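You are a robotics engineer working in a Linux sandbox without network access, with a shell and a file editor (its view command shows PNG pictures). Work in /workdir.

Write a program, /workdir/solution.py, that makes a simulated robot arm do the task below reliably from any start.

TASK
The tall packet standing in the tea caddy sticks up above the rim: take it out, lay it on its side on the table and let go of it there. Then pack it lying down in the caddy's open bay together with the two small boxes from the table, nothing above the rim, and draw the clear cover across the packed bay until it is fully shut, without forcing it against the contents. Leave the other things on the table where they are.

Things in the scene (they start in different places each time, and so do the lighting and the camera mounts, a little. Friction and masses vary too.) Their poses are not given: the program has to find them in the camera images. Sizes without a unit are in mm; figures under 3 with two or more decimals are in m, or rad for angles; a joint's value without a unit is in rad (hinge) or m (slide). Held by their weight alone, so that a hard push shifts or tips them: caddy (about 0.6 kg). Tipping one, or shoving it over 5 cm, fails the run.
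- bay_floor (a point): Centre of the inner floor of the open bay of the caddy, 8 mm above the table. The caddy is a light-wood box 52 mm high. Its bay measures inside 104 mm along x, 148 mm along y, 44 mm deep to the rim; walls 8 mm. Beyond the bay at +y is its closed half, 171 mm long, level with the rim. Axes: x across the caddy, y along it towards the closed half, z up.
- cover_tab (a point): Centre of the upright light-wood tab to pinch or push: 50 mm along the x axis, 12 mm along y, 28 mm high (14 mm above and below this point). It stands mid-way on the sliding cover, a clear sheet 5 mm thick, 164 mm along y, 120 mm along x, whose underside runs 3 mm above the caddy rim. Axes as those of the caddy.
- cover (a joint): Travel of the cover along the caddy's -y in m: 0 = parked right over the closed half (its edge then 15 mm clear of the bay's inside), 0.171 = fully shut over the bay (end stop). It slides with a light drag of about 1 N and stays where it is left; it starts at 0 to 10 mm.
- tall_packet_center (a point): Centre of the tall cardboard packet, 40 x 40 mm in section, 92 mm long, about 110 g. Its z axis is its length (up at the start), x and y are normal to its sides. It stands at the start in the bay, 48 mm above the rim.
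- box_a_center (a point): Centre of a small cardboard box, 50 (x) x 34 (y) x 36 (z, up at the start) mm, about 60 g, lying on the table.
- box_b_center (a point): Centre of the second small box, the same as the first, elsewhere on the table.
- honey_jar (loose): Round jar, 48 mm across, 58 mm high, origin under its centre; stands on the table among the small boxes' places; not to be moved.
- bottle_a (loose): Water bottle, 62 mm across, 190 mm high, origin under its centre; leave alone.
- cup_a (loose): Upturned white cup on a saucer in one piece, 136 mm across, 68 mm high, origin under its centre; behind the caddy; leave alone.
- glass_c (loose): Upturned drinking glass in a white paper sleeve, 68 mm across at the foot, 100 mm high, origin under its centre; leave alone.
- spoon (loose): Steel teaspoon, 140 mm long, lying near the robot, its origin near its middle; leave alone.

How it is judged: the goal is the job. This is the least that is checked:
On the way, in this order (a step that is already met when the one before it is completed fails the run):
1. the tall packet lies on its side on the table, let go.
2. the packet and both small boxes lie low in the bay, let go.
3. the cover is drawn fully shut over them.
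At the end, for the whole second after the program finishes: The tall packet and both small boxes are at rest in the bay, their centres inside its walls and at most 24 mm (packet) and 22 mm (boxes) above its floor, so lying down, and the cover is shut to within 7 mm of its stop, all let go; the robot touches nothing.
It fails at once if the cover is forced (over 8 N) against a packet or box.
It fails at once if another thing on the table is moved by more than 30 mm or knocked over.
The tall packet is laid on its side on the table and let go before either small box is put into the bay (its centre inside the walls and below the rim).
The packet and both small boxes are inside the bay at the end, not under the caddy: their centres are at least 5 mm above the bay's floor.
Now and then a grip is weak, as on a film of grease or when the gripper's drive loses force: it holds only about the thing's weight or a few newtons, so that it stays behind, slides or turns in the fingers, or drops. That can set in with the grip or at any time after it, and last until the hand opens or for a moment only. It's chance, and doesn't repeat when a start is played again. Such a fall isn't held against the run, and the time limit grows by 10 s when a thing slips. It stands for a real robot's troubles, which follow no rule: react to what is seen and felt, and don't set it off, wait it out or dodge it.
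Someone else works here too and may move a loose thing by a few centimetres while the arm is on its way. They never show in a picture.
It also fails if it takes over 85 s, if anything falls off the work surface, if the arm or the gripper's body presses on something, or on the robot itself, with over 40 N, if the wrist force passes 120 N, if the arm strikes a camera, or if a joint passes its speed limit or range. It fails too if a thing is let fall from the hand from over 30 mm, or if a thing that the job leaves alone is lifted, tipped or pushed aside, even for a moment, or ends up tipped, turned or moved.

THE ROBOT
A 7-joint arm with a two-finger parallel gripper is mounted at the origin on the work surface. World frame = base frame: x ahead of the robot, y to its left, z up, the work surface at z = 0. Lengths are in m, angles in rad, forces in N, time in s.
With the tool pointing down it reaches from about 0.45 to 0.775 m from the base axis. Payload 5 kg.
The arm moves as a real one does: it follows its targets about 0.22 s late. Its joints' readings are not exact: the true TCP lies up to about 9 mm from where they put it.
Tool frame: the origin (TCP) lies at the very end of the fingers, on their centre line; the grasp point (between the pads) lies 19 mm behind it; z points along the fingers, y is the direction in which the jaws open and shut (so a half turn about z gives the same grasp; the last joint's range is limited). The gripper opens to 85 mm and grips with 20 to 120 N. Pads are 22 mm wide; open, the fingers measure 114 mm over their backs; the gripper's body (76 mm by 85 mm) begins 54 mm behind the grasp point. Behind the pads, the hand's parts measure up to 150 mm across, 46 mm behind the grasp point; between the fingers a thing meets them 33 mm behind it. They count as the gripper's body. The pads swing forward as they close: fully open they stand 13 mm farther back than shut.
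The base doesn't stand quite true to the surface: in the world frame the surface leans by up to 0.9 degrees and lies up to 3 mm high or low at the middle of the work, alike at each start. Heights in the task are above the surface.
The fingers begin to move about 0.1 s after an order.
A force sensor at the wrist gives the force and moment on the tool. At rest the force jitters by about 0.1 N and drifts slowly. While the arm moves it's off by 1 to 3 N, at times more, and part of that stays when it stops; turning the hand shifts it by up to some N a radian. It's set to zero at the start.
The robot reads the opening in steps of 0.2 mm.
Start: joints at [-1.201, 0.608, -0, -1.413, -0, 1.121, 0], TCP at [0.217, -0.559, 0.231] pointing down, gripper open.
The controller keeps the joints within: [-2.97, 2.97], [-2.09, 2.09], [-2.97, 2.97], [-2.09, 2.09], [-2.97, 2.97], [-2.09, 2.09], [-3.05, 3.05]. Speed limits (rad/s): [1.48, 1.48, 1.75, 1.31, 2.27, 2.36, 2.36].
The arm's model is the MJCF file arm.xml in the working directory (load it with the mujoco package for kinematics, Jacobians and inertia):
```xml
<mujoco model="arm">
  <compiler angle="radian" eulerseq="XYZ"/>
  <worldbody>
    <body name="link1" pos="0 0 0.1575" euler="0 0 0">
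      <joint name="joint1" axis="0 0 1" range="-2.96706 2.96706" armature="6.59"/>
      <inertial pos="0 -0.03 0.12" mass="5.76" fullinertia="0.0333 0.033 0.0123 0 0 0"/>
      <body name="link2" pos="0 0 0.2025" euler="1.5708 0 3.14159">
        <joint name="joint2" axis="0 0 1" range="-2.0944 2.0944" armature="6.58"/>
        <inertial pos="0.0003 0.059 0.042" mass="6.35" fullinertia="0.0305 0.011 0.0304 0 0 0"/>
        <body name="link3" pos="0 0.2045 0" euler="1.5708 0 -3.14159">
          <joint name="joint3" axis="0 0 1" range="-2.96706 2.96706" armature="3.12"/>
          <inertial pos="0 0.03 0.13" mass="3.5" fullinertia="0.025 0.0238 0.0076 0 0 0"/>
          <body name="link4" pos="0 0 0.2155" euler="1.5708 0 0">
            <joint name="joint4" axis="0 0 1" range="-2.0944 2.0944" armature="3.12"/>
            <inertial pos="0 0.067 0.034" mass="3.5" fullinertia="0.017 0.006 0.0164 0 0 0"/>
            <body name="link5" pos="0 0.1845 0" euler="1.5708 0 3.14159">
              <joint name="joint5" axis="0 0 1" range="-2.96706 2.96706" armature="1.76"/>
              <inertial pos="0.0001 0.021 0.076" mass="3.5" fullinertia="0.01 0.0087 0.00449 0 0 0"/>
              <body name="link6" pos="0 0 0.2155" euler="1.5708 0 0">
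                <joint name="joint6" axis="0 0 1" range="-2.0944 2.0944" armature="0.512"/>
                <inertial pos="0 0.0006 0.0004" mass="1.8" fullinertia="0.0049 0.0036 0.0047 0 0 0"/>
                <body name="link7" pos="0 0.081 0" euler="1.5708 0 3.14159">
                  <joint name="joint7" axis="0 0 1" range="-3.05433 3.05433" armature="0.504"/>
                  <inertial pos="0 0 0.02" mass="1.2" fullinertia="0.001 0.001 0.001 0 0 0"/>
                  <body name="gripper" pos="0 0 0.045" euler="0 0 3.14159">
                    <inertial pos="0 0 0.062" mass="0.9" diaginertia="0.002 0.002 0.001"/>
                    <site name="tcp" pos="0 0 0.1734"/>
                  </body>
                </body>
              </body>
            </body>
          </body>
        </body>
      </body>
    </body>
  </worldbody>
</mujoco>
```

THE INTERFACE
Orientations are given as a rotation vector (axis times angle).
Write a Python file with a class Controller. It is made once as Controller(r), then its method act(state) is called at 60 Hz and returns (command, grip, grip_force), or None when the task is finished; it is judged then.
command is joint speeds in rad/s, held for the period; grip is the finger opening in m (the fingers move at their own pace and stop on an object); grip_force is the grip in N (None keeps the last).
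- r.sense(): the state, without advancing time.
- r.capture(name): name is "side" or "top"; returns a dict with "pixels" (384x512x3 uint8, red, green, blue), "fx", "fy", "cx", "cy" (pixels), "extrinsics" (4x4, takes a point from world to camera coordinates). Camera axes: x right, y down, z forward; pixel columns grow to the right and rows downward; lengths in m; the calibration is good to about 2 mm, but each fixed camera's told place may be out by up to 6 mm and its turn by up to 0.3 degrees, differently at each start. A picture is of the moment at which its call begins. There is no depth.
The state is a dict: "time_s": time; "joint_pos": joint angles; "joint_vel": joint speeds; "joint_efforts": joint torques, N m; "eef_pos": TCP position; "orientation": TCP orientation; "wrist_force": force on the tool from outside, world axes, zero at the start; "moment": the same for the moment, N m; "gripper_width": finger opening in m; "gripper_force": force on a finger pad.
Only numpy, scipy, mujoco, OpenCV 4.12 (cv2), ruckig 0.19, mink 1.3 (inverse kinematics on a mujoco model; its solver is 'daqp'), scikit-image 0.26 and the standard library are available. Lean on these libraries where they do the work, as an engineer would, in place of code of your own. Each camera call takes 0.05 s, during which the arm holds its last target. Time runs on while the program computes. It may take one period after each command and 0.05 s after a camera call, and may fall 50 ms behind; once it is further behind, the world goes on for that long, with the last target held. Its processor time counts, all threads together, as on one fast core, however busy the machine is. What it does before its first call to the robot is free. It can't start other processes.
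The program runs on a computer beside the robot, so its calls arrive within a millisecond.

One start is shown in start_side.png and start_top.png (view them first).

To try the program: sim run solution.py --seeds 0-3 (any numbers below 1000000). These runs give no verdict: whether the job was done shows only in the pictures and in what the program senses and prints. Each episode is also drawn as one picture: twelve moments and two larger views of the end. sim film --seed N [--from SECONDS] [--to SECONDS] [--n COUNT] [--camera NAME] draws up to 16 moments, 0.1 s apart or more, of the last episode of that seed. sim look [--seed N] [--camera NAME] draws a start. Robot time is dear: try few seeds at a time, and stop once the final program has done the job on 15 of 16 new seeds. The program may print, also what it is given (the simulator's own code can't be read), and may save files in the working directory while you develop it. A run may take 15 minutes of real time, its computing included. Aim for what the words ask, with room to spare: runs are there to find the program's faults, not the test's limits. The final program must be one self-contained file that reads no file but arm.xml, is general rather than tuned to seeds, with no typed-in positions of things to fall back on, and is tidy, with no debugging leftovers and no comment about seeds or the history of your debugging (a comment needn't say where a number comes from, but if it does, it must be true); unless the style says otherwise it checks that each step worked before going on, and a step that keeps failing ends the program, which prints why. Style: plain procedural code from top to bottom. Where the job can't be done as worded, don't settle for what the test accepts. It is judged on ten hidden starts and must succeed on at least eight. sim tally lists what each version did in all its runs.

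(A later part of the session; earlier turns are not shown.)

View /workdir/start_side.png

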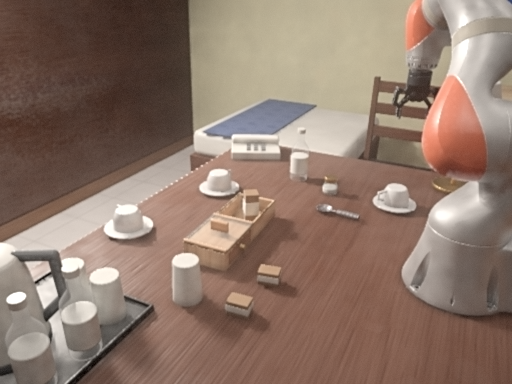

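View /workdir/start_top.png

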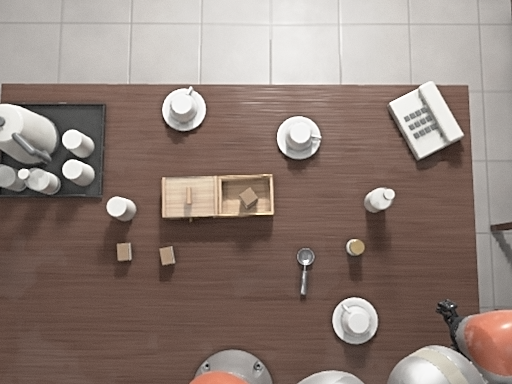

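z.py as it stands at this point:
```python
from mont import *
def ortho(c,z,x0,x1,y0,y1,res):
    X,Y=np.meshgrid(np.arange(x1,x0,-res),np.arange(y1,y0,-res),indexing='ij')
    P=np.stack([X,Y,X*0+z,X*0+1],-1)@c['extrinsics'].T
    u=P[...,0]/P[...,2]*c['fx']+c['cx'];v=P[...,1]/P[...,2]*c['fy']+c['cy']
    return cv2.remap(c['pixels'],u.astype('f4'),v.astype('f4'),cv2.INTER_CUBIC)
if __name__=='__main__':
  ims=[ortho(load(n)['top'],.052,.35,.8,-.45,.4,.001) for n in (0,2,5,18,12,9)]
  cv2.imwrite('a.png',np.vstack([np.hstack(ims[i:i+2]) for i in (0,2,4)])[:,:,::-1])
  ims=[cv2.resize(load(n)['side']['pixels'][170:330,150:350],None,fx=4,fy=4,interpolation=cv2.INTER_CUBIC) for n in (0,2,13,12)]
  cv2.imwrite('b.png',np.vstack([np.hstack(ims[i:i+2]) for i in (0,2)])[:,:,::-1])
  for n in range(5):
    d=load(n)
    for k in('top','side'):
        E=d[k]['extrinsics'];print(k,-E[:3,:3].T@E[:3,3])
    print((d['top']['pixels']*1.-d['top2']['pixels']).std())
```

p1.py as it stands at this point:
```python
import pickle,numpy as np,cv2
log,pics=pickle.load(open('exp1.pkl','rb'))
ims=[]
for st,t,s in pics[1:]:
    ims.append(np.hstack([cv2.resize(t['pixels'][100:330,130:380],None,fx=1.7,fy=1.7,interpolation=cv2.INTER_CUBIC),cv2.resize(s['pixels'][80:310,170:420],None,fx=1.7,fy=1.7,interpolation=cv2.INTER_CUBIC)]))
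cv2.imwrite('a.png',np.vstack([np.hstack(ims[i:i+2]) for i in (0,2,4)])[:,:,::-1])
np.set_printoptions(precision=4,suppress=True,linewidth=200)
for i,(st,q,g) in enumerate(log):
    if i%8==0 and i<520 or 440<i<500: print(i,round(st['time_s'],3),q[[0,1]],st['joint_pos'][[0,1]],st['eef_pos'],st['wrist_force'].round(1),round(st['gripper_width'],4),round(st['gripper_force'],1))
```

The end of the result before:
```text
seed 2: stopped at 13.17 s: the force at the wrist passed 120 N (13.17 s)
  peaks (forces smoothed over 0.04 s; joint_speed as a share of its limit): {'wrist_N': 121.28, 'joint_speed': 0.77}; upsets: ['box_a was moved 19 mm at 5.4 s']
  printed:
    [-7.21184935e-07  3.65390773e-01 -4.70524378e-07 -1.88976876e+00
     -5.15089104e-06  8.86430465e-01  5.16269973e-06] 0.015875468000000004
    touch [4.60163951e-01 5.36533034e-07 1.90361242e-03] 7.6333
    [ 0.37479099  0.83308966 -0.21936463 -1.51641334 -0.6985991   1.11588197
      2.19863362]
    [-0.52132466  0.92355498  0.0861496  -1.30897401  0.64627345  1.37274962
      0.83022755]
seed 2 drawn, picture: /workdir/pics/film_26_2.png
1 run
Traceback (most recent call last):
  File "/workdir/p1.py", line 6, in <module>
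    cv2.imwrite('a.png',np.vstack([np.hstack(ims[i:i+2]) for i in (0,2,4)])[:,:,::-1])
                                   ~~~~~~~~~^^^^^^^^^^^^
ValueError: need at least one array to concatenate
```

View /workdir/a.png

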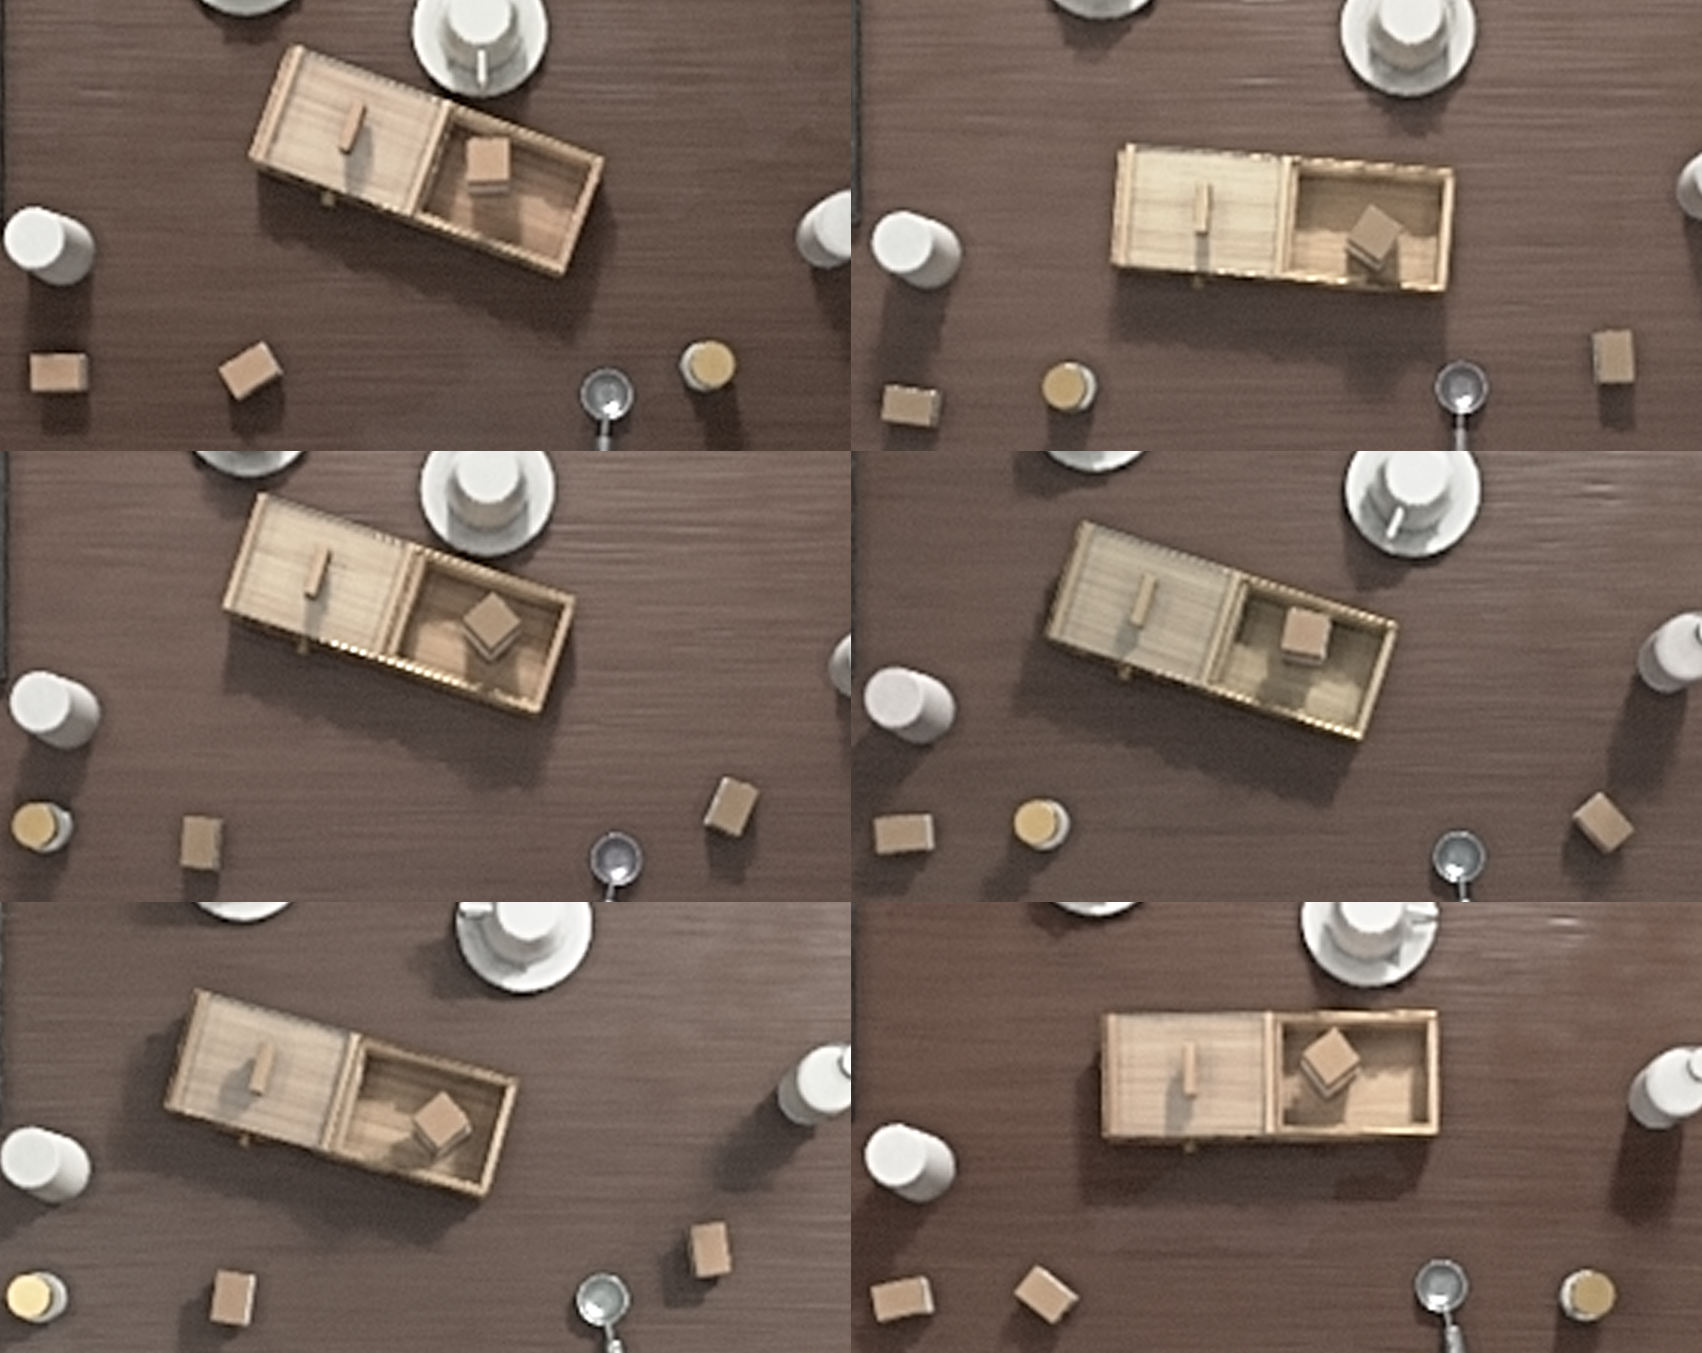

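```bash
cd /workdir; sed -i 's/for i in (0,2,4)\])/for i in (0,1)])/; s/i%8==0 and i<520 or 440<i<500/i%10==0 and i<250 or 400<i<480 and i%2==0/' p1.py; python p1.py; python - <<'E'
import pickle,numpy as np
from scipy.optimize import least_squares
from scipy import signal
log,_=pickle.load(open('/workdir/exp1.pkl','rb'))
q=np.array([l[1] for l in log[:165]]);m=np.array([l[0]['joint_pos'] for l in log[:165]]);t=np.arange(165)/60
tt=np.arange(0,2.75,.001)
for j in (0,1,3,5):
  def f(p):
    u=np.interp(tt-p[0],t+1/60,q[:,j]-q[0,j])
    y=signal.lsim(([1],[p[2]**2,p[1],1]),u,tt)[1]
    return np.interp(t,tt,y)+q[0,j]-m[:,j]
  r=least_squares(f,[.1,.1,.04]);print(j,r.x,r.fun.std())
E
```

View /workdir/a.png

View /workdir/pics/film_26_2.png

```text
0 0.0 [-1.201   0.6078] [-1.201   0.6078] [ 0.2169 -0.5594  0.2313] [0. 0. 0.] 0.0853 0.0
10 0.267 [-1.1949  0.6066] [-1.2008  0.6078] [ 0.2169 -0.5594  0.2313] [-0.1 -0.3  0.1] 0.0849 0.0
20 0.433 [-1.1634  0.6002] [-1.1955  0.6067] [ 0.2196 -0.5577  0.2312] [-1.1 -0.9 -0.8] 0.0849 0.0
30 0.6 [-1.0951  0.5864] [-1.1706  0.6017] [ 0.2324 -0.5497  0.2306] [-2.2 -0.5  0.1] 0.0849 0.0
40 0.767 [-0.9879  0.5648] [-1.1137  0.5902] [ 0.2606 -0.5303  0.2294] [-0.7 -2.6 -0.8] 0.0849 0.0
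50 0.933 [-0.8477  0.5365] [-1.0199  0.5713] [ 0.3039 -0.495   0.2272] [-1.3 -2.3  0.2] 0.0849 0.0
60 1.1 [-0.6855  0.5038] [-0.8921  0.5455] [ 0.3558 -0.4414  0.2242] [ 0.8 -1.8  1.2] 0.0849 0.0
70 1.267 [-0.5155  0.4694] [-0.7393  0.5147] [ 0.4063 -0.3705  0.2205] [-2.2 -2.9  0.7] 0.0849 0.0
80 1.433 [-0.3533  0.4367] [-0.5742  0.4813] [ 0.4457 -0.2882  0.2162] [ 2.  -0.7 -3. ] 0.0849 0.0
90 1.6 [-0.213   0.4084] [-0.4115  0.4485] [ 0.4687 -0.2045  0.2119] [ 1.8  2.7 -0.9] 0.0849 0.0
100 1.767 [-0.1059  0.3868] [-0.2657  0.4191] [ 0.4763 -0.1295  0.2078] [ 2.  -0.6 -1. ] 0.0849 0.0
110 1.933 [-0.0376  0.373 ] [-0.1485  0.3954] [ 0.4737 -0.0708  0.2044] [-2.5  1.3 -0.3] 0.0849 0.0
120 2.1 [-0.0061  0.3666] [-0.0673  0.379 ] [ 0.4676 -0.0314  0.202 ] [ 0.6  1.7 -0.9] 0.0849 0.0
130 2.267 [-0.      0.3654] [-0.0225  0.3699] [ 0.4628 -0.0103  0.2007] [ 0.6  0.8 -0.3] 0.0849 0.0
140 2.433 [-0.      0.3654] [-0.0056  0.3665] [ 0.4607 -0.0025  0.2002] [-0.5  0.5  0.1] 0.0849 0.0
150 2.6 [-0.      0.3654] [-0.0012  0.3656] [ 0.4602 -0.0006  0.2   ] [ 0.   0.2 -0. ] 0.0849 0.0
160 2.767 [-0.      0.3654] [-0.0003  0.3654] [ 0.46   -0.0001  0.2   ] [ 0.   0.2 -0. ] 0.0849 0.0
170 3.033 [-0.      0.3654] [-0.      0.3654] [ 0.46 -0.    0.2 ] [ 0.  0. -0.] 0.0849 0.0
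180 3.2 [-0.      0.3654] [-0.      0.3654] [ 0.46 -0.    0.2 ] [0.  0.  0.1] 0.0728 0.0
190 3.367 [-0.      0.3654] [-0.      0.3654] [ 0.46 -0.    0.2 ] [0.1 0.1 0. ] 0.0486 0.0
200 3.533 [-0.      0.3654] [-0.      0.3654] [ 0.46 -0.    0.2 ] [ 0.2  0.1 -0.1] 0.0224 0.0
210 3.7 [-0.      0.3654] [-0.      0.3654] [ 0.46 -0.    0.2 ] [-0.   0.   0.1] 0.0002 0.0
220 3.867 [-0.      0.3654] [-0.      0.3654] [ 0.46 -0.    0.2 ] [ 0.1 -0.1  0.1] 0.0 0.0
230 4.033 [-0.      0.3654] [-0.      0.3654] [ 0.46 -0.    0.2 ] [0. 0. 0.] 0.0 0.0
240 4.2 [-0.      0.3654] [-0.      0.3654] [ 0.46 -0.    0.2 ] [-0.  -0.   0.1] 0.0 0.0
402 7.1 [0.     0.7597] [-0.      0.7571] [ 0.4601 -0.      0.0046] [-0.1  0.1  0.2] 0.0 0.0
404 7.133 [0.     0.7601] [-0.      0.7575] [ 0.4601 -0.      0.0044] [0.2 0.  0.2] 0.0 0.0
406 7.167 [0.     0.7605] [-0.      0.7579] [ 0.4601 -0.      0.0042] [0.2 0.2 0.1] 0.0 0.0
408 7.2 [0.     0.7609] [-0.      0.7583] [ 0.4601 -0.      0.0041] [ 0.  -0.   0.3] 0.0 0.0
410 7.233 [0.     0.7613] [-0.      0.7587] [ 0.4601 -0.      0.0039] [-0.1 -0.   0.3] 0.0 0.0
412 7.267 [0.     0.7617] [-0.     0.759] [ 0.4601 -0.      0.0037] [-0.2 -0.   0.5] 0.0 0.0
414 7.3 [0.     0.7621] [-0.      0.7594] [ 0.4601 -0.      0.0036] [-0.   0.1  0.3] 0.0 0.0
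416 7.333 [0.     0.7624] [-0.      0.7598] [ 0.4601 -0.      0.0034] [-0.2  0.3 -0.1] 0.0 0.0
418 7.367 [0.     0.7628] [-0.      0.7602] [ 0.4601 -0.      0.0032] [-0.3  0.3  0.2] 0.0 0.0
420 7.4 [0.     0.7632] [-0.      0.7606] [ 0.4601 -0.      0.0031] [-0.2  0.2  0.1] 0.0 0.0
422 7.433 [0.     0.7636] [-0.     0.761] [ 0.4601 -0.      0.0029] [-0.1 -0.   0.2] 0.0 0.0
424 7.467 [0.    0.764] [-0.      0.7614] [ 0.4601 -0.      0.0027] [-0.   0.1  0.2] 0.0 0.0
426 7.5 [0.     0.7644] [-0.      0.7618] [ 0.4601 -0.      0.0026] [-0.   0.2  0.1] 0.0 0.0
428 7.533 [0.     0.7648] [-0.      0.7621] [ 0.4601 -0.      0.0024] [0.1 0.1 0.3] 0.0 0.0
430 7.567 [0.     0.7652] [-0.      0.7625] [ 0.4602 -0.      0.0022] [-0.   0.2  0.3] 0.0 0.0
432 7.6 [0.     0.7655] [-0.      0.7629] [ 0.4602 -0.      0.0021] [-0.   0.1  0.3] 0.0 0.0
434 7.633 [-0.      0.7639] [-0.      0.7633] [0.4602 0.     0.0019] [-0.3  0.   2.8] 0.0 1.5
436 7.667 [-0.      0.7621] [-0.      0.7636] [ 0.4602 -0.      0.0018] [-2.3  0.2 13.2] 0.0 6.6
438 7.7 [-0.      0.7621] [-0.      0.7638] [ 0.4602 -0.      0.0017] [-3.8  0.3 20.2] 0.0 10.3
440 7.733 [-0.      0.7621] [-0.      0.7637] [ 0.4602 -0.      0.0018] [-3.3  0.  15.7] 0.0 7.9
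442 7.767 [-0.      0.7621] [-0.      0.7635] [ 0.4601 -0.      0.0018] [-2.4  0.2  8.4] 0.0 4.2
444 7.8 [-0.      0.7621] [-0.      0.7633] [ 0.4601 -0.      0.0019] [-1.4  0.1  3.5] 0.0 1.7
446 7.833 [-0.      0.7621] [-0.      0.7631] [ 0.4601 -0.      0.002 ] [-0.6 -0.2  0.3] 0.0 0.2
448 7.867 [-0.      0.7621] [-0.     0.763] [ 0.4602 -0.      0.0021] [-0.3  0.2  0. ] 0.0 0.0
450 7.9 [-0.      0.7621] [-0.      0.7628] [ 0.4602 -0.      0.0021] [-0.4  0.  -0.1] 0.0 0.0
452 7.933 [-0.      0.7621] [-0.      0.7626] [ 0.4602 -0.      0.0022] [-0.2 -0.   0.1] 0.0 0.0
454 7.967 [-0.      0.7621] [-0.      0.7625] [ 0.4602 -0.      0.0022] [-0.   0.   0.1] 0.0 0.0
456 8.0 [-0.      0.7621] [-0.      0.7624] [ 0.4602 -0.      0.0023] [0.  0.  0.1] 0.0 0.0
458 8.033 [-0.      0.7621] [-0.      0.7623] [ 0.4602 -0.      0.0023] [-0.1  0.1  0.2] 0.0 0.0
460 8.067 [-0.      0.7621] [-0.      0.7623] [ 0.4602 -0.      0.0023] [-0.1  0.3  0.2] 0.0 0.0
462 8.1 [-0.      0.7621] [-0.      0.7622] [ 0.4602 -0.      0.0024] [0.  0.  0.4] 0.0 0.0
464 8.133 [-0.      0.7621] [-0.      0.7622] [ 0.4602 -0.      0.0024] [-0.1  0.1  0.1] 0.0 0.0
466 8.167 [-0.      0.7621] [-0.      0.7622] [ 0.4602 -0.      0.0024] [0.  0.  0.1] 0.0 0.0
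468 8.2 [-0.      0.7621] [-0.      0.7622] [ 0.4602 -0.      0.0024] [0.1 0.1 0.1] 0.0 0.0
470 8.233 [-0.      0.7621] [-0.      0.7622] [ 0.4602 -0.      0.0024] [-0.1  0.1  0.1] 0.0 0.0
472 8.267 [-0.      0.7621] [-0.      0.7622] [ 0.4602 -0.      0.0024] [-0.1  0.2  0. ] 0.0 0.0
474 8.3 [-0.      0.7621] [-0.      0.7621] [ 0.4602 -0.      0.0024] [-0.1  0.2  0.2] 0.0 0.0
476 8.333 [-0.      0.7621] [-0.      0.7621] [0.4602 0.     0.0024] [-0.1  0.  -0. ] 0.0 0.0
0 [0.04728368 0.16129129 0.07455716] 2.445474880807085e-05
1 [0.03892371 0.16977811 0.08334104] 1.1693447144969676e-05
3 [0.03922774 0.16949021 0.0823763 ] 2.6061101119089176e-05
5 [0.03448138 0.17349998 0.08491575] 1.9251982508477014e-05
```

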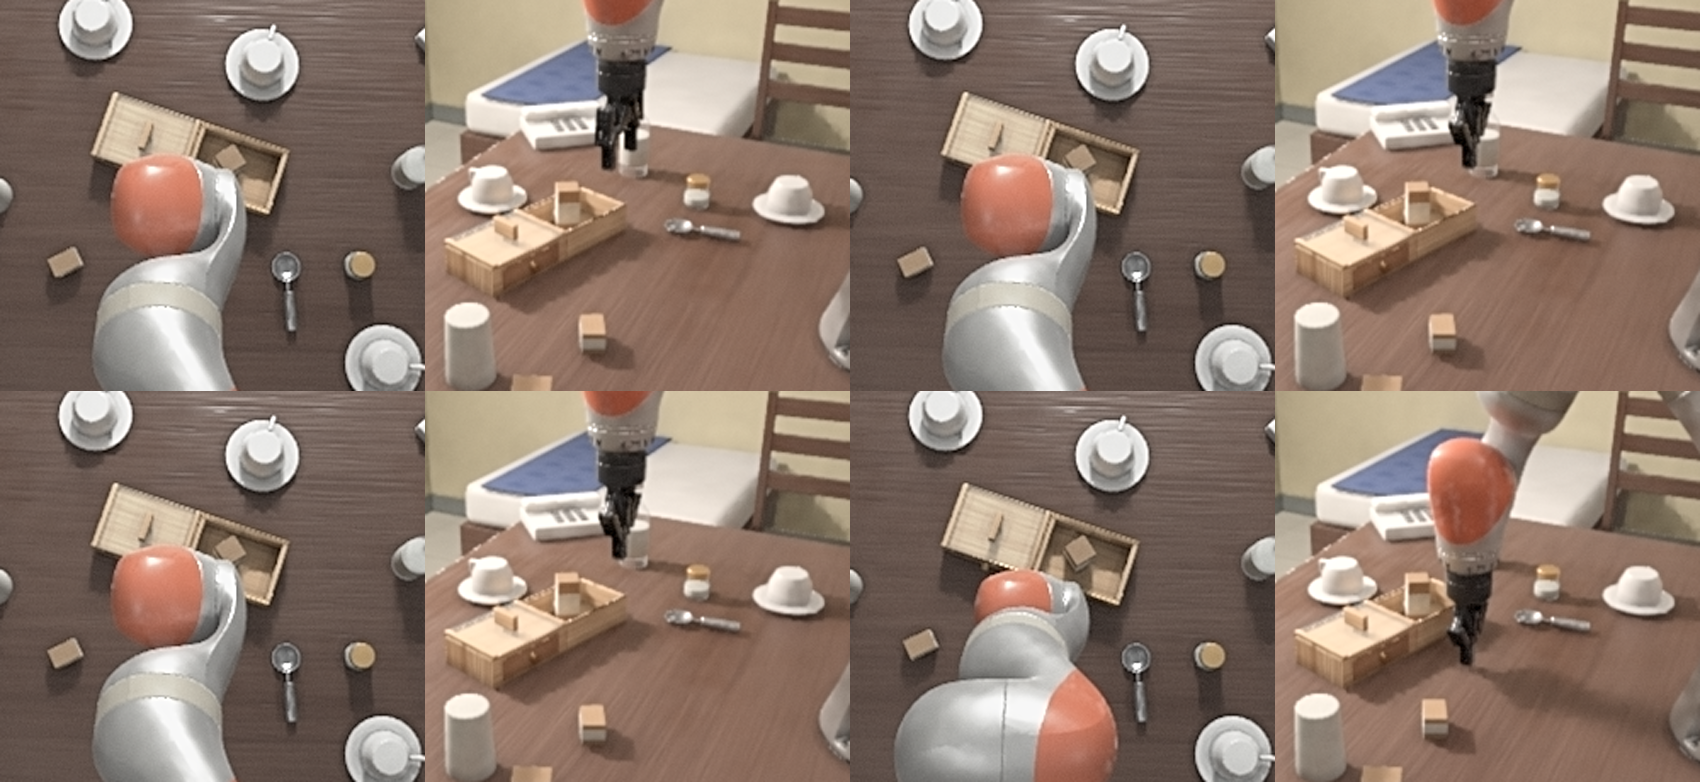

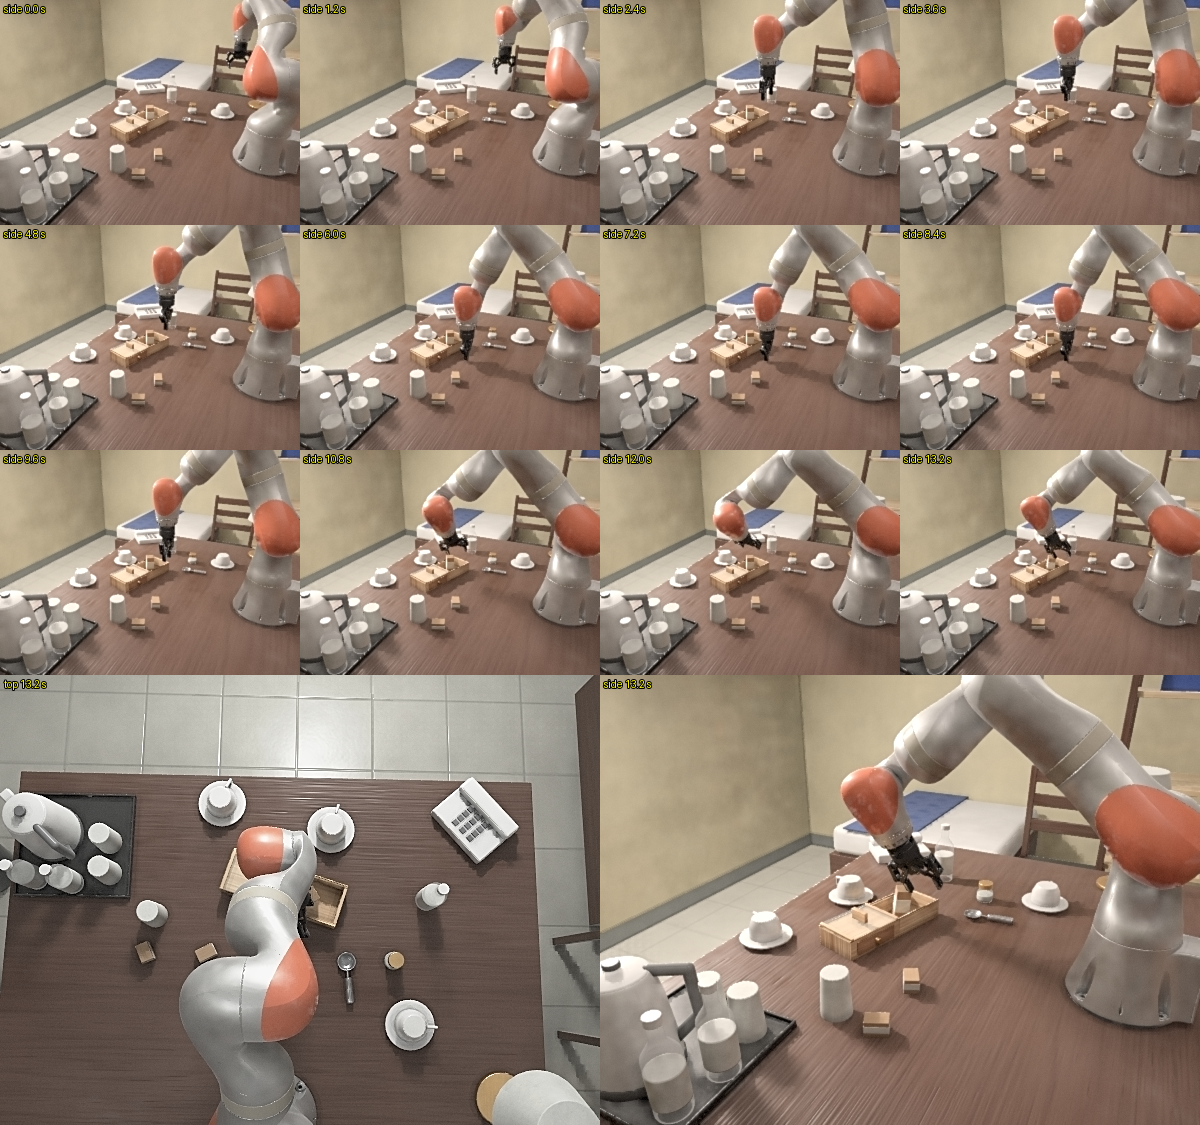

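```bash
cd /workdir; cat > v0.py <<'E'
from z import *
from scipy.optimize import minimize
np.set_printoptions(precision=3,suppress=True,linewidth=200)
def samp(c,P):
    Q=P@c['extrinsics'][:3,:3].T+c['extrinsics'][:3,3]
    u=Q[...,0]/Q[...,2]*c['fx']+c['cx'];v=Q[...,1]/Q[...,2]*c['fy']+c['cy']
    return cv2.remap(c['pixels'].astype('f4'),u.astype('f4'),v.astype('f4'),cv2.INTER_CUBIC)
def grid(p,z):
    X,Y=np.meshgrid(np.arange(.09,-.0901,-.001),np.arange(.28,-.1101,-.001),indexing='ij')
    c,s=np.cos(p[2]),np.sin(p[2])
    return np.stack([p[0]+c*X-s*Y,p[1]+s*X+c*Y,X*0+z],-1)
acc=[];ms=[]
for n in range(24):
    c=load(n)['top']
    o=ortho(c,.052,.3,.85,-.55,.45,.002).astype('f4')
    o=cv2.GaussianBlur(o,(0,0),.8);L=np.log(o+10);bg=np.median(L.reshape(-1,3),0);D=L-bg
    yel=L[...,1]-L[...,2]; m=(D[...,1]>.22)&(yel>.14)
    ms.append(np.dstack([np.clip(D[...,1]*200+60,0,255),np.clip(yel*500,0,255),m*255]).astype('u1'))
    m=cv2.morphologyEx(m.astype('u1'),cv2.MORPH_CLOSE,np.ones((5,5)))
    cs=max(cv2.findContours(m,cv2.RETR_EXTERNAL,cv2.CHAIN_APPROX_NONE)[0],key=cv2.contourArea)
    (a,b),(w,h),an=cv2.minAreaRect(cs)
    if w<h: w,h,an=h,w,an-90
    yaw=-np.radians(an);ctr=np.array([.85-b*.002,.45-a*.002])-.0855*np.array([-np.sin(yaw),np.cos(yaw)])
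    print(n,ctr,round(np.degrees(yaw),1),round(w*2),round(h*2),np.exp(bg))
    acc.append(samp(c,grid([*ctr,yaw],.052)))
A=np.mean(acc,0)
cv2.imwrite('a.png',cv2.resize(A,None,fx=4,fy=4)[:,:,::-1].clip(0,255).astype('u1'))
cv2.imwrite('b.png',np.vstack([np.hstack(ms[i:i+4]) for i in range(0,24,4)])[:,:,::-1])
E
python v0.py
```

View /workdir/a.png

View /workdir/b.png

```text
0 [ 0.59 -0.17] -20.0 202 124 [106.949  89.621  80.817]
1 [ 0.601 -0.091] 5.1 187 123 [132.877 116.184 107.016]
2 [ 0.572 -0.168] -5.0 235 126 [123.926 104.283  94.673]
3 [ 0.584 -0.14 ] -15.4 265 130 [119.725 101.124  92.498]
4 [ 0.6  -0.12] -12.8 182 124 [119.579 101.396  91.633]
5 [ 0.604 -0.132] -18.4 223 123 [120.576 102.197  93.568]
6 [ 0.588 -0.178] -9.7 167 118 [123.021 107.145  98.174]
7 [ 0.594 -0.091] -14.0 221 127 [120.394  98.421  88.906]
8 [ 0.591 -0.086] 0.6 215 125 [118.642  97.11   87.245]
9 [ 0.631 -0.178] 0.0 192 126 [115.143  93.506  84.153]
10 [ 0.571 -0.081] -19.5 337 125 [118.916 101.913  92.361]
11 [ 0.61 -0.17] -16.6 222 125 [116.182  98.944  91.973]
12 [ 0.564 -0.097] -15.9 172 118 [122.361 106.641  98.34 ]
13 [ 0.611 -0.109] -13.0 186 125 [130.925 109.591  99.878]
14 [ 0.622 -0.17 ] 3.1 181 124 [119.875 105.292  97.43 ]
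15 [ 0.585 -0.111] -19.6 186 124 [129.235 108.005  98.169]
16 [ 0.599 -0.19 ] -10.4 178 123 [131.337 111.583 101.591]
17 [ 0.59  -0.154] -11.3 218 125 [126.715 103.234  92.602]
18 [ 0.571 -0.125] -18.4 182 125 [113.605  96.95   88.412]
19 [ 0.575 -0.095] -18.2 182 125 [123.829 104.053  95.814]
20 [ 0.599 -0.132] -18.4 187 126 [128.686 107.539  97.167]
21 [ 0.579 -0.161] -5.9 197 126 [113.922  98.426  90.965]
22 [ 0.587 -0.199] -2.5 173 123 [127.886 108.058  99.328]
23 [ 0.588 -0.143] -17.4 180 123 [127.738 108.833  99.873]
```

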